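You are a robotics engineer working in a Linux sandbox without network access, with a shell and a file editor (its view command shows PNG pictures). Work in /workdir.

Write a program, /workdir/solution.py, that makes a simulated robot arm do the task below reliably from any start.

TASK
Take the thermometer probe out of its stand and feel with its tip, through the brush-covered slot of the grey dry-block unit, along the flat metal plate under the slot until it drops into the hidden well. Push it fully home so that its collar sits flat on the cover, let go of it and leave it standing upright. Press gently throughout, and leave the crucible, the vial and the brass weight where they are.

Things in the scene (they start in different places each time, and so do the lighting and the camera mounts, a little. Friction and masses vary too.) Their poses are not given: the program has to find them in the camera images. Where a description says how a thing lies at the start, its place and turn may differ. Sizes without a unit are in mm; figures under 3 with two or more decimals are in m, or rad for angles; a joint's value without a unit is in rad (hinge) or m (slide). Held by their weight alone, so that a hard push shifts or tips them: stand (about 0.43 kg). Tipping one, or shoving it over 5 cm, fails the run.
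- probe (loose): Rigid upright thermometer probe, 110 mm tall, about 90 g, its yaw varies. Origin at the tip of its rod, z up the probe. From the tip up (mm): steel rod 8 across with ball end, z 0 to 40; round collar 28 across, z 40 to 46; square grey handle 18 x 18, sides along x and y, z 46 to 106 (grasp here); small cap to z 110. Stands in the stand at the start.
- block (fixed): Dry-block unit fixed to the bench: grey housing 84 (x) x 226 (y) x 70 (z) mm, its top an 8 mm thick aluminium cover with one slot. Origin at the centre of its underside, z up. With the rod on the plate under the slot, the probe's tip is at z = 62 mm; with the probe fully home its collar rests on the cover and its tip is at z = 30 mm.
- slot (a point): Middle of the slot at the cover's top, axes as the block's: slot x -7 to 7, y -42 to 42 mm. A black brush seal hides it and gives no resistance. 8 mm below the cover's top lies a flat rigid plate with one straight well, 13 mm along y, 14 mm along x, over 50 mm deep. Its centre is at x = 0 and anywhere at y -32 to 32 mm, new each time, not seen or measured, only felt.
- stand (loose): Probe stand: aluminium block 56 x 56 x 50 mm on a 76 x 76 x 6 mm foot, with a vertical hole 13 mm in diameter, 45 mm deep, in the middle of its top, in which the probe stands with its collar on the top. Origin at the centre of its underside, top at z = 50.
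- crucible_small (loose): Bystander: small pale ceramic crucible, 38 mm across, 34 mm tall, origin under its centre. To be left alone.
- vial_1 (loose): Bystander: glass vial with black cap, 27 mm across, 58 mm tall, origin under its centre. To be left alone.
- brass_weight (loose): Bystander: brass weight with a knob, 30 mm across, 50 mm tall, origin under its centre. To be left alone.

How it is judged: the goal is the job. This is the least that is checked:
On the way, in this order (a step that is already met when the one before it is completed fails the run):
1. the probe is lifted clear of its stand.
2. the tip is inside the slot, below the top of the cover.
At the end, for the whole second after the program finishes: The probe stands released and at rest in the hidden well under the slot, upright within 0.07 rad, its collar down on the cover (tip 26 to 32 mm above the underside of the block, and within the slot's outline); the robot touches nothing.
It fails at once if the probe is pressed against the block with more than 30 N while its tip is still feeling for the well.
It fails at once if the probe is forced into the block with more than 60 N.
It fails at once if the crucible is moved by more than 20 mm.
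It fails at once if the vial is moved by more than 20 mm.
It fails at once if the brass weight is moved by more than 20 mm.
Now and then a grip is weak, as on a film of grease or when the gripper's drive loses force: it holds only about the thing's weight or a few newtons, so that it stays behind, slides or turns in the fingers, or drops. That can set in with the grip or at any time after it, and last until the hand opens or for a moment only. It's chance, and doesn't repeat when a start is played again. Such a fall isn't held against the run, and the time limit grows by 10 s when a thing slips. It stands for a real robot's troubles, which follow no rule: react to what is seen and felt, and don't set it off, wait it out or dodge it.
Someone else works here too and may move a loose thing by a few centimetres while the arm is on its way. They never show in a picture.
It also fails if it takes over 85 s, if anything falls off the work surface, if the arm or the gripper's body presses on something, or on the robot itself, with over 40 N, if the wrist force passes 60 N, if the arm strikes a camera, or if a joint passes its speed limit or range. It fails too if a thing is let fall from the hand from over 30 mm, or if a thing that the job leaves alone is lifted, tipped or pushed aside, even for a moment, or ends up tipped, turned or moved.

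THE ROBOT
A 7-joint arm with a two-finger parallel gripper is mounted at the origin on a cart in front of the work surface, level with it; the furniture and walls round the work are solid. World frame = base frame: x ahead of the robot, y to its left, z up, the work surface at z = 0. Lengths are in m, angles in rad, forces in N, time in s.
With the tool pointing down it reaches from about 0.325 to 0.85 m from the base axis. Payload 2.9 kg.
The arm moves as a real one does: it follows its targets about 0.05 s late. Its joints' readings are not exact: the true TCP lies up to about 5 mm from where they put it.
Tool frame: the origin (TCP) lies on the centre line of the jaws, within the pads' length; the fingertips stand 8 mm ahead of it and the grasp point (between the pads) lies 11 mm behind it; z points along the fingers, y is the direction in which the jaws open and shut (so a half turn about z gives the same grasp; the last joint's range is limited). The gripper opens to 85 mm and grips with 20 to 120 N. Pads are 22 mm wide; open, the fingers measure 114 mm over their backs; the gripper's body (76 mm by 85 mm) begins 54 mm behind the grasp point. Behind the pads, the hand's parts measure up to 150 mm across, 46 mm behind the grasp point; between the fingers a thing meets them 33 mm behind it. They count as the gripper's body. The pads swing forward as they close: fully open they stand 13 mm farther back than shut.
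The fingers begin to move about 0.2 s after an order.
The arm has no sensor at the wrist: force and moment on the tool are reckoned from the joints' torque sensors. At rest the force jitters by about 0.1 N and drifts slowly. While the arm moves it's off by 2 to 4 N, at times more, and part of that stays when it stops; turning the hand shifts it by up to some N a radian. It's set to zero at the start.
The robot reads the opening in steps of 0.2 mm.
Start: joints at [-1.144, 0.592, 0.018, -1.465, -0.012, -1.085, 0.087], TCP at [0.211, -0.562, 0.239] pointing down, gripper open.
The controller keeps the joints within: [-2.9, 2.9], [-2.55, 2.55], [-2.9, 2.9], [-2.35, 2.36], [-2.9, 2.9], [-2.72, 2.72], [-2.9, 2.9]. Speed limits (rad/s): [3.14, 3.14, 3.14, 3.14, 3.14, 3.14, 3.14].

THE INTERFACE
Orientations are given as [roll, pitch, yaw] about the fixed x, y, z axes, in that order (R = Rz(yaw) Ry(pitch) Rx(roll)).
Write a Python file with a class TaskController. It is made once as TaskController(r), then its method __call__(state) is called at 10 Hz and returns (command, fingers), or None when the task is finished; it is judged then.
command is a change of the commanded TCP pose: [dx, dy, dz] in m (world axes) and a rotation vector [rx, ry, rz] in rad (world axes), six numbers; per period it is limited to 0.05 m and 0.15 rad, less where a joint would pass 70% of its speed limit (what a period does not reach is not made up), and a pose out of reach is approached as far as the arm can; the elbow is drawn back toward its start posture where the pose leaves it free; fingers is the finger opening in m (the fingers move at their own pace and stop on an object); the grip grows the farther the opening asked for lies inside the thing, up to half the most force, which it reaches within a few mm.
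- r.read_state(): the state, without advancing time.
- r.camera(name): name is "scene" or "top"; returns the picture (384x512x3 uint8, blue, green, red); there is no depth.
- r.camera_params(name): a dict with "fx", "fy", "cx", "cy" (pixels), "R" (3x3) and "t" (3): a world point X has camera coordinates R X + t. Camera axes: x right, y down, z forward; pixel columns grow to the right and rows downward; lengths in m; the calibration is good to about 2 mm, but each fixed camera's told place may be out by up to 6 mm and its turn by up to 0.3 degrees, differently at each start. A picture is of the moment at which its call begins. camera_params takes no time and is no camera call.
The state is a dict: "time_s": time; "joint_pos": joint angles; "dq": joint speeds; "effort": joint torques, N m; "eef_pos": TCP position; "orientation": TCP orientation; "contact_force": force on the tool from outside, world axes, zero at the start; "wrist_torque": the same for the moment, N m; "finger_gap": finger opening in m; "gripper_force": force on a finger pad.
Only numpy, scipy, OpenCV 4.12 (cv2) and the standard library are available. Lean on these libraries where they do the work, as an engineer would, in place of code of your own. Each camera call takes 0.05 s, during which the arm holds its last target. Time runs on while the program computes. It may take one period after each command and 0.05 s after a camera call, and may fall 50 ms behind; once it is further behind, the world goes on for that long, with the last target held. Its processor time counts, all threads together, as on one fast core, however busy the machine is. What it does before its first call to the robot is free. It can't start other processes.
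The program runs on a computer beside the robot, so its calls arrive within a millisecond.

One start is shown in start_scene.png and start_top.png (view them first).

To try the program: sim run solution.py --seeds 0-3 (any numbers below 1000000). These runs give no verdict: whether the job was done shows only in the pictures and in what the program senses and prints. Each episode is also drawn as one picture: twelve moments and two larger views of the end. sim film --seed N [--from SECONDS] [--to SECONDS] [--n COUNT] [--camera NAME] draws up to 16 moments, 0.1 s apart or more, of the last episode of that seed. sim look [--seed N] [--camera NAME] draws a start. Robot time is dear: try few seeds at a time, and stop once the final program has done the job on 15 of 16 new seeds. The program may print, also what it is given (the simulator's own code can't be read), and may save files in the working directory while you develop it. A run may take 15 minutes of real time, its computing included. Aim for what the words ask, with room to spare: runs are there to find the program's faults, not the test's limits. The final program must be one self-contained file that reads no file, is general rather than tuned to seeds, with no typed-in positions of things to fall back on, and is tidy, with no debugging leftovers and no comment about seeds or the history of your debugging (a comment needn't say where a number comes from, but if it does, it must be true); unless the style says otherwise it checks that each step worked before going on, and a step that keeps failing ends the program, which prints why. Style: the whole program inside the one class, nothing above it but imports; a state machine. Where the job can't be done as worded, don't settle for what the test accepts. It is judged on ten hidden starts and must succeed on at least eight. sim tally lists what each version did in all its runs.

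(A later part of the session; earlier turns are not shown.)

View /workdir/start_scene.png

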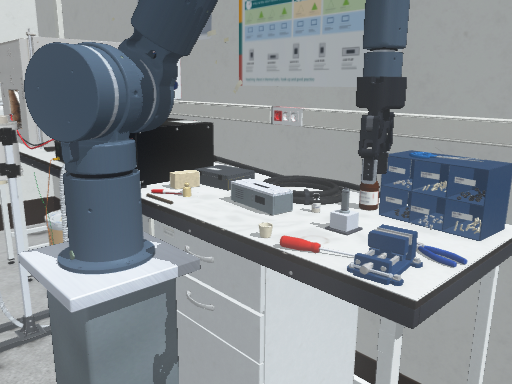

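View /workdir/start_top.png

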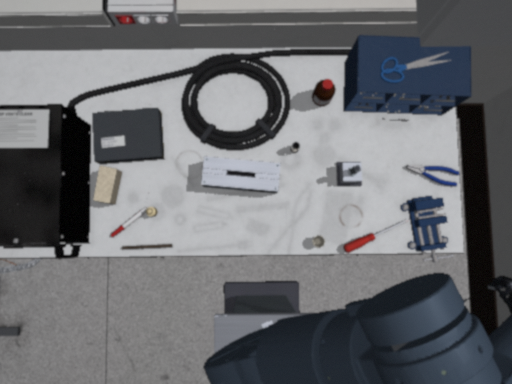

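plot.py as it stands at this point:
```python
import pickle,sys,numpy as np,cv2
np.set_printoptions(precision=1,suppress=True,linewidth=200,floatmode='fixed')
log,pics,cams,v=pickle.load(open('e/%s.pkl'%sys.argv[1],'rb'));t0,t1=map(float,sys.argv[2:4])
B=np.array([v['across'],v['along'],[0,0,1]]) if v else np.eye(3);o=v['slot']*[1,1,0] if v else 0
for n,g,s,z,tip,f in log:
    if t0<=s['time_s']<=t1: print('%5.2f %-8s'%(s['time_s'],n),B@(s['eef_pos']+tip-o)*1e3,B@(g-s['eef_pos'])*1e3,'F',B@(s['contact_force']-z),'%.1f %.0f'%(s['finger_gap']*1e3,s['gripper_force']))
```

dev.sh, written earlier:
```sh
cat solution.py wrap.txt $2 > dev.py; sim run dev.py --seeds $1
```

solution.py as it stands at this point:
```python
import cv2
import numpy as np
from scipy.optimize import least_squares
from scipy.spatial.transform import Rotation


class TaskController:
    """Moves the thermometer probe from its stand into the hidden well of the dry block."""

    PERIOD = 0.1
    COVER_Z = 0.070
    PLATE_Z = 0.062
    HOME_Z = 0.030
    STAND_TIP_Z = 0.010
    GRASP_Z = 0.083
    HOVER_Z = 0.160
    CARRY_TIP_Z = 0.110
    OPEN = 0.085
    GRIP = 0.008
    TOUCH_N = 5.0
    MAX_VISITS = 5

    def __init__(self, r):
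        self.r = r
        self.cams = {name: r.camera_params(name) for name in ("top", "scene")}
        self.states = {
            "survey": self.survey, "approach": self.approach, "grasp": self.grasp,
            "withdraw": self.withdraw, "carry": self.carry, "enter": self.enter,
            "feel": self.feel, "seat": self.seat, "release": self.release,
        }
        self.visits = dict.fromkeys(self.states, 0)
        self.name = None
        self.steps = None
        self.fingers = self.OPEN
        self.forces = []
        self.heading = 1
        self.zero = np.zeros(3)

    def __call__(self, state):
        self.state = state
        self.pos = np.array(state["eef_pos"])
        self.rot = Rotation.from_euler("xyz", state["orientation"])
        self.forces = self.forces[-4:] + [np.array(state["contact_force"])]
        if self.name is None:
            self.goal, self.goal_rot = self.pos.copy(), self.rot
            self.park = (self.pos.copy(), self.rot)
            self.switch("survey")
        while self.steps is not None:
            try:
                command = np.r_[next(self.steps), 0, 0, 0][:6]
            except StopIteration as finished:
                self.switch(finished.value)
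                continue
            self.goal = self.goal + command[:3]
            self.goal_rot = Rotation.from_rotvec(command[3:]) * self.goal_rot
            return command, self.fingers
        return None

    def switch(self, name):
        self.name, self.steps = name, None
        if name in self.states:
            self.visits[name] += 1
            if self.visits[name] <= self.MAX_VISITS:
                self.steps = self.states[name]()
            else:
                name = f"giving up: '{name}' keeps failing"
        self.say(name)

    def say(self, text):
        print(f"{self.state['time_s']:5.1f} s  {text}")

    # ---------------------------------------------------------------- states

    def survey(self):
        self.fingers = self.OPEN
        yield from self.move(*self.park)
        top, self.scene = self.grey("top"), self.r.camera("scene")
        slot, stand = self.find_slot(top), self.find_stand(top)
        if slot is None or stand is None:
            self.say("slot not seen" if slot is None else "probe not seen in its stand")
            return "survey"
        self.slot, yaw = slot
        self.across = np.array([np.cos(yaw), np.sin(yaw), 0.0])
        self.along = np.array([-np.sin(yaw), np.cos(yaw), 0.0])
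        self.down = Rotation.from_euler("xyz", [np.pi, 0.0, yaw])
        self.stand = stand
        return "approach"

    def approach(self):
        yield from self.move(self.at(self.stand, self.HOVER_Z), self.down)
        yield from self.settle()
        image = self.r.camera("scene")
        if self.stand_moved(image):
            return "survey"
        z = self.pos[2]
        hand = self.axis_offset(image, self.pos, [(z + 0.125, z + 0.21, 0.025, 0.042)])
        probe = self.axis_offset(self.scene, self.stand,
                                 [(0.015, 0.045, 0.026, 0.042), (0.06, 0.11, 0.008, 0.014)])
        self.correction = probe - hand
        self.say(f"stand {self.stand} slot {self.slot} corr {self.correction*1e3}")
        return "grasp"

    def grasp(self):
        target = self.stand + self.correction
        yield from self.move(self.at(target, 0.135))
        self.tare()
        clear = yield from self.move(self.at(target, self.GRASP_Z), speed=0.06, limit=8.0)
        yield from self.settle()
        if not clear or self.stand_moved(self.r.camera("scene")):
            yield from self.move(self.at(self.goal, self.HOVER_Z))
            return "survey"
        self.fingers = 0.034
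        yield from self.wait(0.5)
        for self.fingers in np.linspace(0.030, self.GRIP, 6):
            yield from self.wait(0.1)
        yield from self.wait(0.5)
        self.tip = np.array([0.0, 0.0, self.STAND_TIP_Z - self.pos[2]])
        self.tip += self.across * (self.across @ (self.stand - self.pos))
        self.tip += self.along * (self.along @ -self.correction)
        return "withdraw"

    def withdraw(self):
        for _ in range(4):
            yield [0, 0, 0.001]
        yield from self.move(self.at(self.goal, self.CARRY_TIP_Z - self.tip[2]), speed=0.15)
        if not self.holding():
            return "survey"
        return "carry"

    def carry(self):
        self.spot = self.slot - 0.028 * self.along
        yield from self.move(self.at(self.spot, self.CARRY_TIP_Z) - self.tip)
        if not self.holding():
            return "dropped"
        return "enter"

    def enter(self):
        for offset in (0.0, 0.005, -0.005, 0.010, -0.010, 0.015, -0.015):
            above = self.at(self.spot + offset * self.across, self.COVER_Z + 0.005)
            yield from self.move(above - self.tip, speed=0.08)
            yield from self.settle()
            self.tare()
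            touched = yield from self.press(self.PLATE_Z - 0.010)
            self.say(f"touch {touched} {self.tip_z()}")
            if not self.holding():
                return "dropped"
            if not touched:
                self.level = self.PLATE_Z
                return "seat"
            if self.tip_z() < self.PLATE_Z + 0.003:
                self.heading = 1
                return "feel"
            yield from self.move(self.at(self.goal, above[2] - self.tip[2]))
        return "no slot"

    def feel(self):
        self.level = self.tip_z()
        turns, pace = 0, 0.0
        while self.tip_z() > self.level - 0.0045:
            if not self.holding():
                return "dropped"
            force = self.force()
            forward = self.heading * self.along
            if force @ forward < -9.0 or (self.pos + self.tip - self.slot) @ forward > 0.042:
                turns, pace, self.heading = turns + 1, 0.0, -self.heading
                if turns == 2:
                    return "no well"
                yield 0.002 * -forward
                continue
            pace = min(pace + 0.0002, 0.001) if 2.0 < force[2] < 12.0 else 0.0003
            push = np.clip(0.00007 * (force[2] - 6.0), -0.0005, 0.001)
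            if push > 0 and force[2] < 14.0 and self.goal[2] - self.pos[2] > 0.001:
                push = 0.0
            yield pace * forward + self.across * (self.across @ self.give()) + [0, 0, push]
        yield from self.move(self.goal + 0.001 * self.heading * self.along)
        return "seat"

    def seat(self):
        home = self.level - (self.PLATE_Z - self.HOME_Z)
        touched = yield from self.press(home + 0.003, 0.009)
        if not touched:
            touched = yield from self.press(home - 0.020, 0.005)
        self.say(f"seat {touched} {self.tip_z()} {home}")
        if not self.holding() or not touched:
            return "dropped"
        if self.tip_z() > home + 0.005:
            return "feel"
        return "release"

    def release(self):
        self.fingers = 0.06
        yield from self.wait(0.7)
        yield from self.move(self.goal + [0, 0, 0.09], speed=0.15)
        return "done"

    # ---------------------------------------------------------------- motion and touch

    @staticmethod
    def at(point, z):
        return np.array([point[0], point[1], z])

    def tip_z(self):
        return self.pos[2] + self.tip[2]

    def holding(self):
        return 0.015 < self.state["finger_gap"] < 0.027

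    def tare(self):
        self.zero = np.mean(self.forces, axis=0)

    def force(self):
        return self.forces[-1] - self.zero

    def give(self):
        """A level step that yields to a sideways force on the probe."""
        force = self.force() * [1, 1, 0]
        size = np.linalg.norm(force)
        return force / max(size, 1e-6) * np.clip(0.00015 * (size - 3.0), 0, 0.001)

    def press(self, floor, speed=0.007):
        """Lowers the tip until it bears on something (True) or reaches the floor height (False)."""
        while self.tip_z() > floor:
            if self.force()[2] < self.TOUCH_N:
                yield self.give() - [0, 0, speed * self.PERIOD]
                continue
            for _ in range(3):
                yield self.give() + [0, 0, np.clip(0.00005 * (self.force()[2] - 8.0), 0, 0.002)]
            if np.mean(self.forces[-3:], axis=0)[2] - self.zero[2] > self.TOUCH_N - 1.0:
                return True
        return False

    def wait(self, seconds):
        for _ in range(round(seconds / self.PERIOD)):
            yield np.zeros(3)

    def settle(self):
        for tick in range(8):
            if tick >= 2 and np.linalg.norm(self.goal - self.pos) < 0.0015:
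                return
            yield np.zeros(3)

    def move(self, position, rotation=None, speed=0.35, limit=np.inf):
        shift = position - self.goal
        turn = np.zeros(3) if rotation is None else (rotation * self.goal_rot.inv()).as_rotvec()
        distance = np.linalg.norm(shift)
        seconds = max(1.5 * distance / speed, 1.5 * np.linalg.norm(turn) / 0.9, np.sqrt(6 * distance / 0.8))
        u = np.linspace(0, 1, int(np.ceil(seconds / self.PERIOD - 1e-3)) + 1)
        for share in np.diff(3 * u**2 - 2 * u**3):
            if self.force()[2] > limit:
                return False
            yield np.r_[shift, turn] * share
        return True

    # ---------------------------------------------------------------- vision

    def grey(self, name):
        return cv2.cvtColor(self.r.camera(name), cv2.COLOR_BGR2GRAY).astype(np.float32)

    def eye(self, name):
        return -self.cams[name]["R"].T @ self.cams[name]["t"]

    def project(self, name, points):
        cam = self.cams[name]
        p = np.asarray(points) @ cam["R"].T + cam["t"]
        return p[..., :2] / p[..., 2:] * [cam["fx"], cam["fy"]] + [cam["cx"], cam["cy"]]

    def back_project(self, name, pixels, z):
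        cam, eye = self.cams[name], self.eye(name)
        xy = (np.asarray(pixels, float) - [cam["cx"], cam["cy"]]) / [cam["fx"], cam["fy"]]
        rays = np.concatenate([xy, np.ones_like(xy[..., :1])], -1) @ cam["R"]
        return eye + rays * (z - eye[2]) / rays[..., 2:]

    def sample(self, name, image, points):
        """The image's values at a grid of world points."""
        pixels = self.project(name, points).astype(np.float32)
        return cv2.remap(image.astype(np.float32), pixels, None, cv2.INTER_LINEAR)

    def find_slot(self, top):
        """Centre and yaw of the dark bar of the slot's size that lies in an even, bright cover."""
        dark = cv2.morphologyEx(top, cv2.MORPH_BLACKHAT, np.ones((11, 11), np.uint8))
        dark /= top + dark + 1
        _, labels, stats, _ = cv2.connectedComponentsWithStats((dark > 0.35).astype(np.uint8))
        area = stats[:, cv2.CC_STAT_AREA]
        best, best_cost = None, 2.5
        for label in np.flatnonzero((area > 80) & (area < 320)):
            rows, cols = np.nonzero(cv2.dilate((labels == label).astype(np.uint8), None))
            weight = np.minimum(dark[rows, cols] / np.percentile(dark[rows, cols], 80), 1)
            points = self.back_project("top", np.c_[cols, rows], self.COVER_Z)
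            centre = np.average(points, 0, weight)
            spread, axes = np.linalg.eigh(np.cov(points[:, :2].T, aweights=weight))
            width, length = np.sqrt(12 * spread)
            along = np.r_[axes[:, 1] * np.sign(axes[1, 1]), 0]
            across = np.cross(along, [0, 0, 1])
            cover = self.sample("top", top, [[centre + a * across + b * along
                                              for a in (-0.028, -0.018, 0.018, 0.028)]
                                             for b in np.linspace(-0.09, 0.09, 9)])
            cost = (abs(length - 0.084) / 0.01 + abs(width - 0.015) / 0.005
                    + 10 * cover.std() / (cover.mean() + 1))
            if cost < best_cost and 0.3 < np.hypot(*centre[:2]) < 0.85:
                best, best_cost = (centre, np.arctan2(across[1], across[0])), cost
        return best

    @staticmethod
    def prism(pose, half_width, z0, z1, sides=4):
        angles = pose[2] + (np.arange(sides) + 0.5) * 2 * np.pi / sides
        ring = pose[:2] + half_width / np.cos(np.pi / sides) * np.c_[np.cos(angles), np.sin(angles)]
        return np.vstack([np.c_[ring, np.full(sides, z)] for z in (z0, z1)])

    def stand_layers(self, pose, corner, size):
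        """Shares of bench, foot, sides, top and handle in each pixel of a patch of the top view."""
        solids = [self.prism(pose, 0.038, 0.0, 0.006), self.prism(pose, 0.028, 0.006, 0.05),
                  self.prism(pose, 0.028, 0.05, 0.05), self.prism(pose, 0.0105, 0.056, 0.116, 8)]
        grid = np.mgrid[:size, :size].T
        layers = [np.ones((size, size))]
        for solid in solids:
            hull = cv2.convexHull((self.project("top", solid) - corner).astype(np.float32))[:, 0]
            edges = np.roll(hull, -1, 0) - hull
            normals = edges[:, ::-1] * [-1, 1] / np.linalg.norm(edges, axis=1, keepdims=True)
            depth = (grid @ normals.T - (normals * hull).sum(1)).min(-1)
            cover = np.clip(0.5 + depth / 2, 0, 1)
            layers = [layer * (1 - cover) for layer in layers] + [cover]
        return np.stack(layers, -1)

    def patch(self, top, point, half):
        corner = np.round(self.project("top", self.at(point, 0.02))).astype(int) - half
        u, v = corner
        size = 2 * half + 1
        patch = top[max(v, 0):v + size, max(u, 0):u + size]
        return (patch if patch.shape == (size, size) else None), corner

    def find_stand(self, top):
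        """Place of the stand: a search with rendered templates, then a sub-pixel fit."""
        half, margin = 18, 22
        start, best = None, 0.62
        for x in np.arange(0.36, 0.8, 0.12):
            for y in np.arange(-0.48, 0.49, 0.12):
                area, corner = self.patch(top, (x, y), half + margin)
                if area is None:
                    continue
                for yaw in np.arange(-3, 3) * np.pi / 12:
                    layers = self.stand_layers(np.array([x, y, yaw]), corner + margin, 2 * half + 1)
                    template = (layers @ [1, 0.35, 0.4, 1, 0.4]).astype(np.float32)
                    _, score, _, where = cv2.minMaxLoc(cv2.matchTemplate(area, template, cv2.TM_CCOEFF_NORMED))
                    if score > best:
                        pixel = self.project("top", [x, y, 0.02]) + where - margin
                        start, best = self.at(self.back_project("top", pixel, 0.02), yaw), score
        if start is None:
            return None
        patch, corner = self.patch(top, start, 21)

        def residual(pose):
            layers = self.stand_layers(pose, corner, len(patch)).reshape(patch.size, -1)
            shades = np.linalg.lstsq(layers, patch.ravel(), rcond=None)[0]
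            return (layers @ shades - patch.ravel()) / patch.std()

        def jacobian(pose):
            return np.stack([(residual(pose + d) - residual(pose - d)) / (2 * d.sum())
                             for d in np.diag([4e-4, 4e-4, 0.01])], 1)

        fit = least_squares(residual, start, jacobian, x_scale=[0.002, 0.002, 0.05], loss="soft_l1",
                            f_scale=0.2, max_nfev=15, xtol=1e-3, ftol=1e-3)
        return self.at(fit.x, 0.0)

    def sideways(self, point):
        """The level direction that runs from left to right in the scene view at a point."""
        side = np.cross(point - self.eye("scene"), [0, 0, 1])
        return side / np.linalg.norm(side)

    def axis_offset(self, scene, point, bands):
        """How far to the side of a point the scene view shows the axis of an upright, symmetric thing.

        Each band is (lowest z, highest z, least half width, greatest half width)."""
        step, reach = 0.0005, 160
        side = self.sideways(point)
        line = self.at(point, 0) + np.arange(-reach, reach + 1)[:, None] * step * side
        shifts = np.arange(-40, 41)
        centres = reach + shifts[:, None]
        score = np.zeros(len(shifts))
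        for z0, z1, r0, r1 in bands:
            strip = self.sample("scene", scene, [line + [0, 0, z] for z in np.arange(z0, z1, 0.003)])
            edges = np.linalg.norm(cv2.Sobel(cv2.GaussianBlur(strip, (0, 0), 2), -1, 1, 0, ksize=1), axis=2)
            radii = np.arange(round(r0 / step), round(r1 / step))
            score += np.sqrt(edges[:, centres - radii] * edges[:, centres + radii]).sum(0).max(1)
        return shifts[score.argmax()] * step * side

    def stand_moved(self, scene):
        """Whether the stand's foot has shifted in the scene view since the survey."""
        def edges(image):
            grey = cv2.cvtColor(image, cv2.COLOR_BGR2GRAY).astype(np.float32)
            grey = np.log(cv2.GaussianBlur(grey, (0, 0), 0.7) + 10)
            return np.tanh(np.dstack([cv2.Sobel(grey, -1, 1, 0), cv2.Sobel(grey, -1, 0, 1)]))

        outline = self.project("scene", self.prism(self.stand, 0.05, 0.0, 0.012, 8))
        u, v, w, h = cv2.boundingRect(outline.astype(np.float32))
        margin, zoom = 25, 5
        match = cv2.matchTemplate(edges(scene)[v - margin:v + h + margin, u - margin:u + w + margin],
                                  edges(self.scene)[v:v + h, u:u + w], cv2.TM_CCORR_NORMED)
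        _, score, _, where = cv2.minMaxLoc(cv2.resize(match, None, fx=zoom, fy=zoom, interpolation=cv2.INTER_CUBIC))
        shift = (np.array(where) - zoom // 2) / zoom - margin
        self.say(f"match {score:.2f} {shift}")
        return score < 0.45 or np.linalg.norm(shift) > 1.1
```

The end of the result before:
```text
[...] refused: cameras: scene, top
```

```bash
cd /workdir; cat > e2.py <<'E'
exec(open('ed.py').read())
a=s.index('    def survey(self)');b=s.index('    # ---------------------------------------------------------------- motion and touch')
s=s[:a]+'''    def survey(self):
        """With the arm parked out of the view, finds the slot, the stand and the probe."""
        self.fingers = self.OPEN
        yield from self.move(self.at(self.goal, max(self.goal[2], 0.2)))
        yield from self.travel(*self.park)
        top, self.scene = self.grey("top"), self.r.camera("scene")
        if self.first_top is None:
            slot = self.find_slot(top)
            if slot is None:
                return self.again("survey", "the slot is not seen")
            self.first_top = top
            self.slot, self.yaw = slot
            self.across = np.array([np.cos(self.yaw), np.sin(self.yaw), 0.0])
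            self.along = np.array([-np.sin(self.yaw), np.cos(self.yaw), 0.0])
        stand, occupied = self.find_stand(top)
        if stand is not None:
            self.stand = stand
        if occupied:
            return "approach"
        return "lying"

    def approach(self):
        """Hovers over the probe and lines the hand up with it in the scene view."""
        yield from self.travel(self.at(self.stand, self.HOVER_Z), self.downward(self.yaw))
        scene = self.r.camera("scene")
        if self.stand_moved(scene):
            return self.again("survey", "the stand has been moved")
        z = self.pos[2]
        hand = self.axis_offset(scene, self.pos, [(z + 0.125, z + 0.21, 0.025, 0.042)])
        probe = self.axis_offset(self.scene, self.stand,
                                 [(0.015, 0.045, 0.026, 0.042), (0.06, 0.11, 0.008, 0.014)])
        self.correction = probe - hand
        target = self.stand + self.correction
        yield from self.move(self.at(target, 0.135))
        self.tare()
        clear = yield from self.move(self.at(target, self.GRASP_Z), speed=0.05,
                                     stop=lambda: self.force()[2] > 7.0)
        if not clear:
            yield [0, 0, 0.008]
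            return self.again("survey", "the fingers met something")
        yield from self.settle()
        if self.stand_moved(self.r.camera("scene")):
            return self.again("survey", "the stand has been moved")
        return "grasp"

    def grasp(self):
        """Closes on the handle, which squares it up in the jaws, and checks the grip."""
        yield from self.pinch()
        if not self.holding():
            return self.again("survey", "the fingers missed the handle")
        if not self.firm():
            return self.again("grasp", "the grip is weak")
        if self.state["finger_gap"] > 0.019 and not self.repinched:
            self.repinched = True
            return self.again("grasp", "the handle is held by its corners")
        # The jaws centre the probe along the slot. Across it the probe stays where the top camera
        # saw it, so that camera's error cancels between stand and slot.
        self.tip = (self.across * (self.across @ (self.stand - self.pos))
                    - self.along * (self.along @ self.correction)
                    + [0, 0, self.STAND_TIP_Z - self.pos[2]])
        self.cover, self.gauged = self.COVER_Z, False
        return "withdraw"

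    def withdraw(self):
        """Draws the probe out of the stand, or puts it back if the grip fails inside the hole."""
        self.tare()
        for _ in range(4):
            yield [0, 0, 0.001]
        out = yield from self.move(self.at(self.goal, self.CARRY_TIP_Z - self.tip[2]), speed=0.12,
                                   stop=lambda: not self.firm() and self.tip_z() < 0.04)
        if not out:
            yield from self.wait(0.4)
            if self.holding():
                yield from self.press(self.STAND_TIP_Z + 0.002)
            self.fingers = self.OPEN
            yield from self.wait(0.5)
            return self.again("survey", "the grip failed in the stand")
        return "carry" if self.holding() else self.lost()

    def carry(self):
        """Takes the tip over the end of the slot that is nearer the stand."""
        self.spot = self.slot - 0.028 * self.along
        yield from self.move(self.at(self.spot, self.CARRY_TIP_Z) - self.tip)
        return "enter" if self.holding() else self.lost()

    def enter(self):
        """Lowers the tip through the brush; tries to either side if it lands on the cover."""
        for offset in (0.0, 0.005, -0.005, 0.010, -0.010, 0.015, -0.015):
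            yield from self.shift_tip(self.spot + offset * self.across)
            touched = yield from self.press(self.cover - self.SLOT_DEPTH - 0.010)
            self.say(f"touch {touched} {self.tip_z()}")
            if not self.holding():
                return self.lost()
            self.plate, self.heading = self.cover - self.SLOT_DEPTH, 1
            if not touched:
                return "seat"
            if self.tip_z() < self.plate + 0.003:
                return "feel"
            if not self.gauged:
                return self.again("gauge", "the tip stopped above the plate")
            yield from self.move(self.goal + [0, 0, 0.008])
        return self.again("gauge", "the slot was not found")

    def gauge(self):
        """Touches the cover beside the slot, to learn how far the tip hangs below the hand."""
        yield from self.move(self.goal + [0, 0, self.SLOT_DEPTH + 0.008])
        yield from self.shift_tip(self.slot + 0.024 * self.across - 0.010 * self.along)
        touched = yield from self.press(self.COVER_Z - 0.030)
        if not self.holding():
            return self.lost()
        if not touched:
            return self.give_up("the cover is not where it was seen")
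        self.cover, self.gauged = self.tip_z(), True
        yield from self.move(self.goal + [0, 0, 0.006])
        return "enter"

    def feel(self):
        """Slides the tip along the plate under a light load until it sinks into the well."""
        self.plate = self.tip_z()
        ends, pace = [], 0.0
        while self.tip_z() > self.plate - 0.0045:
            if not self.holding():
                return self.lost()
            force, forward = self.force(), self.heading * self.along
            place = (self.pos + self.tip - self.slot) @ self.along
            if force @ forward < -9.0 or self.heading * place > 0.041:
                ends.append(place)
                if len(ends) == 2:
                    if abs(ends[0] - ends[1]) > 0.012:
                        return self.again("gauge", "the well was not found")
                    yield from self.move(self.goal + np.mean(np.subtract(ends, place)) * self.along)
                    self.plate += self.WELL_TRAVEL  # walls close on both sides: this is the well
                    return "seat"
                self.heading, pace = -self.heading, 0.0
                yield from self.move(self.goal - 0.003 * forward)
                yield from self.wait(0.2)
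            elif not self.firm():  # dragging would lever the probe out of a weak grip, so hop
                yield from self.move(self.goal + [0, 0, 0.003])
                yield from self.move(self.goal + 0.0035 * forward)
                yield from self.press(self.plate - 0.005)
            else:
                pace = min(pace + 0.0002, 0.001) if 2.0 < force[2] < 12.0 else 0.0003
                rise = np.clip(0.00007 * (force[2] - 6.0), -0.0005, 0.001)
                if force[2] < 14.0 and self.goal[2] - self.pos[2] > 0.001:
                    rise = min(rise, 0.0)  # the joints are sticking: more would make the tip jump
                yield pace * forward + self.across * (self.across @ self.give()) + [0, 0, rise]
        yield 0.001 * self.heading * self.along
        return "seat"

    def seat(self):
        """Pushes the probe down the well until its collar bears on the cover."""
        home = self.plate - self.WELL_TRAVEL
        touched = yield from self.press(home + 0.005)
        if not touched:
            touched = yield from self.press(home - 0.025, speed=0.005)
        self.say(f"seat {touched} {self.tip_z()} {home}")
        if not (touched and self.holding()):
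            return self.lost()
        if self.tip_z() > home + 0.008:
            return self.again("feel", "the probe stopped short of home")
        return "release"

    def release(self):
        """Lets go, lifts the hand clear and checks that the probe is left standing."""
        place = self.pos + self.tip
        self.fingers = 0.06
        yield from self.wait(0.7)
        yield from self.move(self.goal + [0, 0, 0.1], speed=0.15)
        yield from self.wait(0.2)
        if not self.stands_at(place):
            return self.again("survey", "the probe is not seen standing in the block")
        return "done"

    def lost(self):
        return self.again("survey", "the probe has slipped out of the hand")

    def again(self, state, reason):
        self.say(reason)
        return state

    def give_up(self, reason):
        return f"giving up: {reason}"

'''+s[b:]
rep('holding','''
    def holding(self):
        return 0.014 < self.state["finger_gap"] < 0.027

    def firm(self):
        return self.state["gripper_force"] > 35.0

    def pinch(self):
        self.fingers = 0.034
        yield from self.wait(0.5)
        for opening in np.linspace(0.030, self.GRIP, 6):
            self.fingers = opening
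            yield np.zeros(3)
        yield from self.wait(0.6)

    def shift_tip(self, point):
        """Moves the free-hanging tip level to a point and zeroes the force there."""
        yield from self.move(self.at(point - self.tip, self.goal[2]), speed=0.05)
        yield from self.wait(0.2)
        yield from self.settle()
        self.tare()
''')
rep('move','''
    def move(self, position, rotation=None, speed=0.35, stop=None):
        """A smooth straight move; returns False if stop() cut it short."""
        shift = position - self.goal
        turn = np.zeros(3) if rotation is None else (rotation * self.goal_rot.inv()).as_rotvec()
        distance = np.linalg.norm(shift)
        seconds = max(1.5 * distance / speed, np.sqrt(6 * distance / 0.8), 1.5 * np.linalg.norm(turn) / 0.9)
        u = np.linspace(0, 1, int(np.ceil(seconds / self.PERIOD - 1e-3)) + 1)
        for share in np.diff(3 * u**2 - 2 * u**3):
            if stop is not None and stop():
                return False
            yield np.r_[shift, turn] * share
        return True

    def travel(self, position, rotation):
        """A long move that makes up what the arm's limits cut off; returns whether it arrived."""
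        for _ in range(3):
            if np.allclose(position, self.goal) and self.goal_rot.approx_equal(rotation):
                return True
            yield from self.move(position, rotation)
            yield from self.settle()
            if np.linalg.norm(position - self.pos) < 0.006 and self.rot.approx_equal(rotation, atol=0.03):
                return True
            self.goal, self.goal_rot = self.pos, self.rot
        return False

    @staticmethod
    def downward(yaw):
        return Rotation.from_euler("xyz", [np.pi, 0.0, yaw])
''')
s=s.replace('''        if start is None:
            return None
''','''        if start is None:
            return None, False
''').replace('''        def residual(pose):
            layers = self.stand_layers(pose, corner, len(patch)).reshape(patch.size, -1)
            shades = np.linalg.lstsq(layers, patch.ravel(), rcond=None)[0]
            return (layers @ shades - patch.ravel()) / patch.std()
''','''        def shade(pose):
            layers = self.stand_layers(pose, corner, len(patch)).reshape(patch.size, -1)
            return layers, np.linalg.lstsq(layers, patch.ravel(), rcond=None)[0]

        def residual(pose):
            layers, shades = shade(pose)
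            return (layers @ shades - patch.ravel()) / patch.std()
''').replace('''        return self.at(fit.x, 0.0)
''','''        *_, top_shade, handle_shade = shade(fit.x)[1]
        self.say(f"stand {fit.x} {best:.2f} {handle_shade / top_shade:.2f}")
        return self.at(fit.x, 0.0), handle_shade < 0.68 * top_shade
''').replace('Place of the stand: a search with rendered templates, then a sub-pixel fit.','The stand\'s place and whether the probe is in it: a template search, then a sub-pixel fit.')
s+='''
    def stands_at(self, place):
        """Whether the scene view has gained an upright thing of the handle's size on the cover."""
        change = cv2.absdiff(self.r.camera("scene"), self.scene).max(axis=2)
        line = self.at(place, 0) + np.arange(-20, 21)[:, None] * 0.001 * self.sideways(place)
        strip = self.sample("scene", change, [line + [0, 0, z] for z in np.arange(0.095, 0.13, 0.003)])
        v=np.convolve((strip > 5).mean(0), np.ones(14) / 14, "valid").max()
        self.say(f"stands {v}")
        return v > 0.4
'''
s=s.replace('''    PLATE_Z = 0.062
    HOME_Z = 0.030
''','''    SLOT_DEPTH = 0.008
    WELL_TRAVEL = 0.032
''').replace('CARRY_TIP_Z = 0.110','CARRY_TIP_Z = 0.102').replace('MAX_VISITS = 5','MAX_VISITS = 6').replace('speed=0.007','speed=0.008')
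s=s.replace('''        self.heading = 1
''','''        self.first_top = None
        self.repinched = False
''',1).replace('"enter": self.enter,\n            "feel"','"enter": self.enter,\n            "gauge": self.gauge, "feel"')
save()
E
python3 e2.py
sed -i '/def switch(s,name)/,$d' wrap.txt
cat > drop.txt <<'E'
_B2=TaskController
class TaskController(_B2):
    n=0
    def __call__(s,st):
        o=super().__call__(st)
        if not hasattr(s,'when'): s.when=int(abs(s.slot[0])*1e5)%15+1 if hasattr(s,'slot') else 6
        if o is not None and (s.name=='carry' or s.n):
            s.n+=1
            if s.when<=s.n<s.when+3: return o[0],0.024
        return o
E
bash dev.sh 20-24 drop.txt | grep -v -e ' survey' -e ' approach' -e ' grasp' -e drawn
```

```text
seed 20: ran (23.62 s, 0.32 s of it while the program computed)
  peaks (forces smoothed over 0.04 s; joint_speed as a share of its limit): {'wrist_N': 2.17, 'joint_speed': 0.24}
  printed:
    LOG 2969958431
      0.0 s  stand [ 0.50531057 -0.18538379  0.11584394] 0.74 0.54
      2.8 s  match 1.00 [0. 0.]
      5.4 s  match 1.00 [0. 0.]
      7.2 s  withdraw
      8.8 s  carry
     10.4 s  enter
     17.3 s  touch False 0.05152027366727863
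     17.3 s  the probe has slipped out of the hand
     22.0 s  stand [ 0.50489333 -0.18909824  0.11154518] 0.66 0.87
     22.0 s  lying
seed 21: ran (30.92 s, 0.17 s of it while the program computed)
  peaks (forces smoothed over 0.04 s; joint_speed as a share of its limit): {'wrist_N': 14.85, 'joint_speed': 0.21}
  printed:
    LOG 2970002776
      0.0 s  stand [ 0.47806327 -0.1380527   0.27433942] 0.87 0.45
      2.7 s  match 0.94 [0.2 0. ]
      5.4 s  match 0.92 [0.2 0. ]
      7.2 s  the handle is held by its corners
      8.9 s  withdraw
     10.5 s  carry
     12.0 s  enter
     18.2 s  touch True 0.06130316298259096
     18.2 s  feel
     23.6 s  seat
     27.6 s  seat True 0.0298995314522041 0.02930316298259096
     27.6 s  release
     29.5 s  stands 0.9999999999999997
     29.5 s  done
seed 22: ran (19.5 s, 0.3 s of it while the program computed)
  peaks (forces smoothed over 0.04 s; joint_speed as a share of its limit): {'wrist_N': 4.77, 'joint_speed': 0.24}
  printed:
    LOG 2969959203
      0.0 s  stand [ 0.56273381 -0.1465266  -0.27369929] 0.95 0.47
      3.1 s  match 0.87 [0. 0.]
      5.8 s  match 0.85 [0. 0.]
      7.6 s  the grip is weak
      9.3 s  the grip is weak
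     11.0 s  withdraw
     12.6 s  carry
     13.9 s  the probe has slipped out of the hand
     17.9 s  stand [ 0.56304773 -0.14891409 -0.26442075] 0.86 0.85
     17.9 s  lying
seed 23: ran (14.9 s, 0.3 s of it while the program computed)
  peaks (forces smoothed over 0.04 s; joint_speed as a share of its limit): {'wrist_N': 2.92, 'joint_speed': 0.25}
  printed:
    LOG 2969958941
      0.0 s  stand [ 0.47046967 -0.32256941  0.1144355 ] 0.74 0.50
      2.2 s  match 0.98 [0. 0.]
      4.9 s  match 0.99 [0. 0.]
      6.7 s  withdraw
      8.3 s  carry
      9.9 s  the probe has slipped out of the hand
     13.3 s  stand [ 0.46751223 -0.32751603  0.13287342] 0.62 0.84
     13.3 s  lying
seed 24: ran (30.62 s, 0.17 s of it while the program computed)
  peaks (forces smoothed over 0.04 s; joint_speed as a share of its limit): {'wrist_N': 12.38, 'joint_speed': 0.21}
  printed:
    LOG 2987131732
      0.0 s  stand [ 0.49073047 -0.05573956  0.14583725] 0.86 0.59
      3.0 s  match 0.95 [0. 0.]
      5.4 s  match 0.92 [ 0.  -0.2]
      7.2 s  the handle is held by its corners
      8.9 s  withdraw
     10.5 s  carry
     11.8 s  enter
     17.9 s  touch True 0.0613330422379363
     17.9 s  feel
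     23.3 s  seat
     27.3 s  seat True 0.02992132638102586 0.0293330422379363
     27.3 s  release
     29.2 s  stands 0.9999999999999997
     29.2 s  done
5 run
```

```bash
cd /workdir; for f in 2970002776 2987131732; do python3 plot.py $f 6 13 | awk '{print $1,$(NF-1),$NF}' | tr '\n' ';'; echo; echo; done; python3 plot.py 2969959203 6.5 12 | awk '{print $1,$(NF-1),$NF}' | tr '\n' ';'
cat > tops.py <<'E'
import pickle,cv2,numpy as np,sys
rows=[]
for f in sys.argv[1:]:
    log,pics,cams,v=pickle.load(open('e/%s.pkl'%f,'rb'))
    T=[p[3] for p in pics if p[0]=='top'];S=[p[3] for p in pics if p[0]=='scene']
    rows.append(np.hstack([cv2.resize(t[110:260,150:400],None,fx=2.4,fy=2.4,interpolation=cv2.INTER_CUBIC) for t in(T[0],T[1])]+[cv2.resize(S[-1][130:280,150:400],None,fx=2.4,fy=2.4,interpolation=cv2.INTER_CUBIC)]))
cv2.imwrite('pics/T.png',np.vstack(rows))
E
python3 tops.py 2969958431 2969959203 2969958941
```

View /workdir/pics/T.png

```text
6.08 34.1 0;6.17 34.1 0;6.28 30.1 0;6.38 25.5 0;6.47 22.4 57;6.58 22.4 58;6.67 22.4 58;6.78 22.4 58;6.88 22.4 58;6.97 22.4 58;7.08 22.4 58;7.17 22.4 59;7.28 22.4 59;7.38 22.4 59;7.47 33.7 0;7.58 34.1 0;7.67 34.1 0;7.78 34.1 0;7.88 34.1 0;7.97 30.1 0;8.07 25.5 0;8.18 22.4 56;8.28 22.4 58;8.38 22.4 59;8.47 22.4 59;8.57 22.4 59;8.68 22.4 59;8.78 22.4 59;8.88 22.4 59;8.97 22.4 58;9.07 22.4 59;9.18 22.4 59;9.28 22.4 59;9.38 22.4 59;9.47 22.4 59;9.57 22.4 59;9.68 22.4 59;9.78 22.4 59;9.88 22.4 59;9.97 22.4 59;10.07 22.4 59;10.18 22.4 59;10.28 22.4 59;10.38 22.4 59;10.47 22.4 59;10.57 22.4 59;10.68 22.4 59;10.78 22.4 59;10.88 22.4 59;10.97 22.4 59;11.07 22.4 59;11.18 24.0 11;11.28 24.0 11;11.38 24.0 11;11.47 22.4 59;11.57 22.4 59;11.68 22.4 59;11.78 22.4 59;11.88 22.4 59;11.97 22.4 59;12.07 22.4 59;12.18 22.4 59;12.28 22.4 59;12.38 22.4 59;12.47 22.4 59;12.57 22.4 59;12.68 22.4 59;12.78 22.4 59;12.88 22.4 59;12.97 22.4 59;

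6.07 34.1 0;6.17 34.1 0;6.27 30.1 0;6.37 25.5 0;6.47 22.2 46;6.57 21.8 58;6.67 21.8 59;6.77 21.8 59;6.87 21.8 59;6.97 21.8 59;7.07 21.8 59;7.17 21.8 59;7.27 21.8 59;7.37 21.8 59;7.47 33.5 0;7.57 34.1 0;7.67 34.1 0;7.77 34.1 0;7.87 34.1 0;7.97 30.1 0;8.07 25.5 0;8.17 22.2 46;8.27 21.8 58;8.37 21.8 59;8.47 21.8 59;8.57 21.8 59;8.67 21.8 59;8.77 21.8 59;8.87 21.8 59;8.97 21.8 58;9.07 21.8 59;9.17 21.8 59;9.27 21.8 59;9.37 21.8 59;9.47 21.8 59;9.57 21.8 59;9.67 21.8 59;9.77 21.8 59;9.87 21.8 59;9.97 21.8 59;10.07 21.8 59;10.17 21.8 59;10.27 21.8 59;10.37 21.8 59;10.47 21.8 59;10.57 21.8 59;10.67 21.8 59;10.77 21.8 59;10.87 21.8 59;10.97 21.8 59;11.07 21.8 59;11.17 21.8 59;11.27 21.8 59;11.37 21.8 59;11.47 21.8 59;11.57 21.8 59;11.67 21.8 59;11.77 21.8 59;11.87 21.8 59;11.97 21.8 59;12.07 21.8 59;12.17 24.0 3;12.27 24.0 3;12.37 24.0 3;12.47 21.8 59;12.57 21.8 59;12.67 21.8 59;12.77 21.8 59;12.87 21.8 59;12.97 21.8 59;

6.56 34.1 0;6.66 30.1 0;6.76 25.5 0;6.86 21.2 0;6.96 18.8 56;7.06 18.8 55;7.16 18.8 55;7.26 18.8 55;7.36 17.2 57;7.46 17.8 17;7.56 17.8 16;7.66 17.8 16;7.76 17.8 16;7.86 31.1 0;7.96 34.1 0;8.06 34.1 0;8.16 34.1 0;8.26 34.1 0;8.36 30.1 0;8.46 25.5 0;8.56 21.2 0;8.66 17.6 36;8.76 17.2 59;8.86 17.6 31;8.96 18.0 6;9.06 18.0 6;9.16 18.0 6;9.26 18.0 6;9.36 18.0 6;9.46 18.0 6;9.56 31.3 0;9.66 34.1 0;9.76 34.1 0;9.86 34.1 0;9.96 34.1 0;10.06 30.1 0;10.16 25.5 0;10.26 21.2 0;10.36 17.6 35;10.46 17.2 58;10.56 17.2 59;10.66 17.2 59;10.76 17.2 59;10.86 17.2 59;10.96 17.2 59;11.06 17.2 59;11.16 17.2 59;11.26 17.2 59;11.36 17.2 59;11.46 17.2 59;11.56 17.2 59;11.66 17.2 58;11.76 17.2 58;11.86 17.2 58;11.96 17.2 58;
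```

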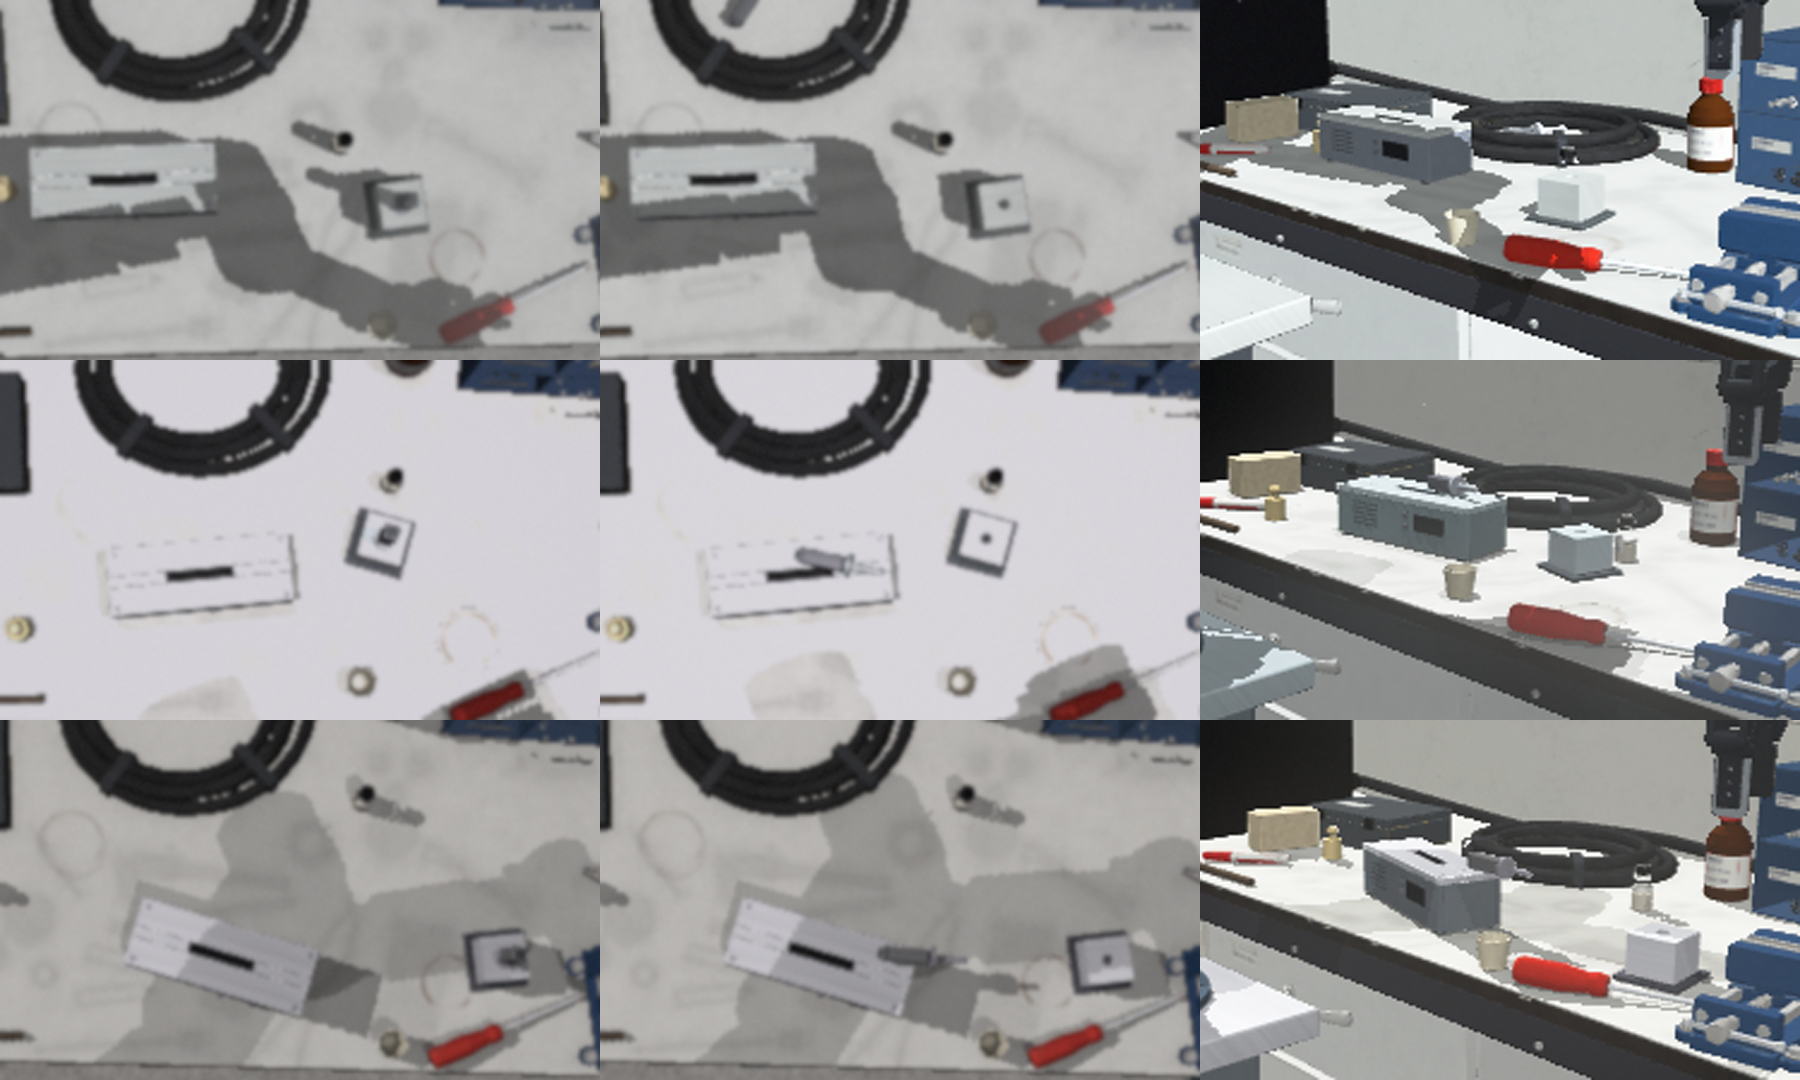

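```bash
cd /workdir; mkdir -p lk; for i in $(seq 100 139); do f=$(sim look --seed $i --camera top | awk '{print $2}'); mv $f lk/$i.png; done; ls lk | wc -l
cat > t4.py <<'E'
import pickle,cv2,numpy as np,glob
from solution import TaskController as T
c=T.__new__(T);c.say=lambda t:None
D=[pickle.load(open(f,'rb')) for f in sorted(glob.glob('d/*.pkl'))]
S=[(d['top'][0],d['top'][1]) for d in D]+[(cv2.imread(f),D[0]['top'][1]) for f in sorted(glob.glob('lk/*.png'))]
def edges(g):
    g=np.log(g+10).astype(np.float32)
    return np.tanh(np.dstack([cv2.Sobel(g,-1,1,0),cv2.Sobel(g,-1,0,1)]))
def search(top,mode):
    out=[];half,margin=18,22;E=edges(top)
    for x in np.arange(0.36,0.8,0.12):
        for y in np.arange(-0.48,0.49,0.12):
            area,corner=c.patch(top,(x,y),half+margin)
            if area is None: continue
            u,v=corner
            for yaw in np.arange(-3,3)*np.pi/12:
                t=(c.stand_layers(np.array([x,y,yaw]),corner+margin,37)@[1,.4,.42,1,.45]).astype(np.float32)
                m=cv2.matchTemplate(area,t,cv2.TM_CCOEFF_NORMED) if mode==0 else cv2.matchTemplate(E[v:v+81,u:u+81],edges(t*190),cv2.TM_CCORR_NORMED)
                _,s,_,w=cv2.minMaxLoc(m);out.append((s,c.project('top',[x,y,.02])+w-margin))
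    out.sort(key=lambda o:-o[0]);return out
rng=np.random.default_rng(0);R=[]
for im,cam in S:
    c.cams={'top':cam};g=cv2.cvtColor(im,cv2.COLOR_BGR2GRAY).astype(np.float32)
    st,occ=c.find_stand(g);sl=c.find_slot(g);p=c.project('top',[st[0],st[1],.02]);q=c.project('top',sl[0])
    yy,xx=np.mgrid[:384,:512];a=rng.uniform(0,7)
    sh=lambda p:g*(1-.42*np.clip((xx-p[0])*np.cos(a)+(yy-p[1])*np.sin(a)+rng.uniform(-10,10),0,1)).astype(np.float32)
    g2=sh(p);r=[]
    for G in(g,g2):
        for mode in(0,1):
            o=search(G,mode);r+=[max(s for s,w in o if np.linalg.norm(w-p)<4),max(s for s,w in o if np.linalg.norm(w-p)>8)]
    s2=c.find_slot(sh(q));t2=c.find_stand(g2)
    R.append(r+[occ,t2[1],99 if t2[0] is None else np.linalg.norm(t2[0]-st)*1e3,99 if s2 is None else np.linalg.norm(s2[0]-sl[0])*1e3,*st[:2],*sl[0][:2],sl[1]])
R=np.array(R,float);np.set_printoptions(precision=2,suppress=True,linewidth=200);print(R.min(0));print(np.median(R,0));print(R.max(0));print(np.sort(R[:,10])[-10:],np.sort(R[:,11])[-10:],R[:,9].mean())
E
OMP_NUM_THREADS=1 python3 t4.py
```

```text
40
Traceback (most recent call last):
  File "/workdir/t4.py", line 24, in <module>
    st,occ=c.find_stand(g);sl=c.find_slot(g);p=c.project('top',[st[0],st[1],.02]);q=c.project('top',sl[0])
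                                                                ~~^^^
TypeError: 'NoneType' object is not subscriptable
```

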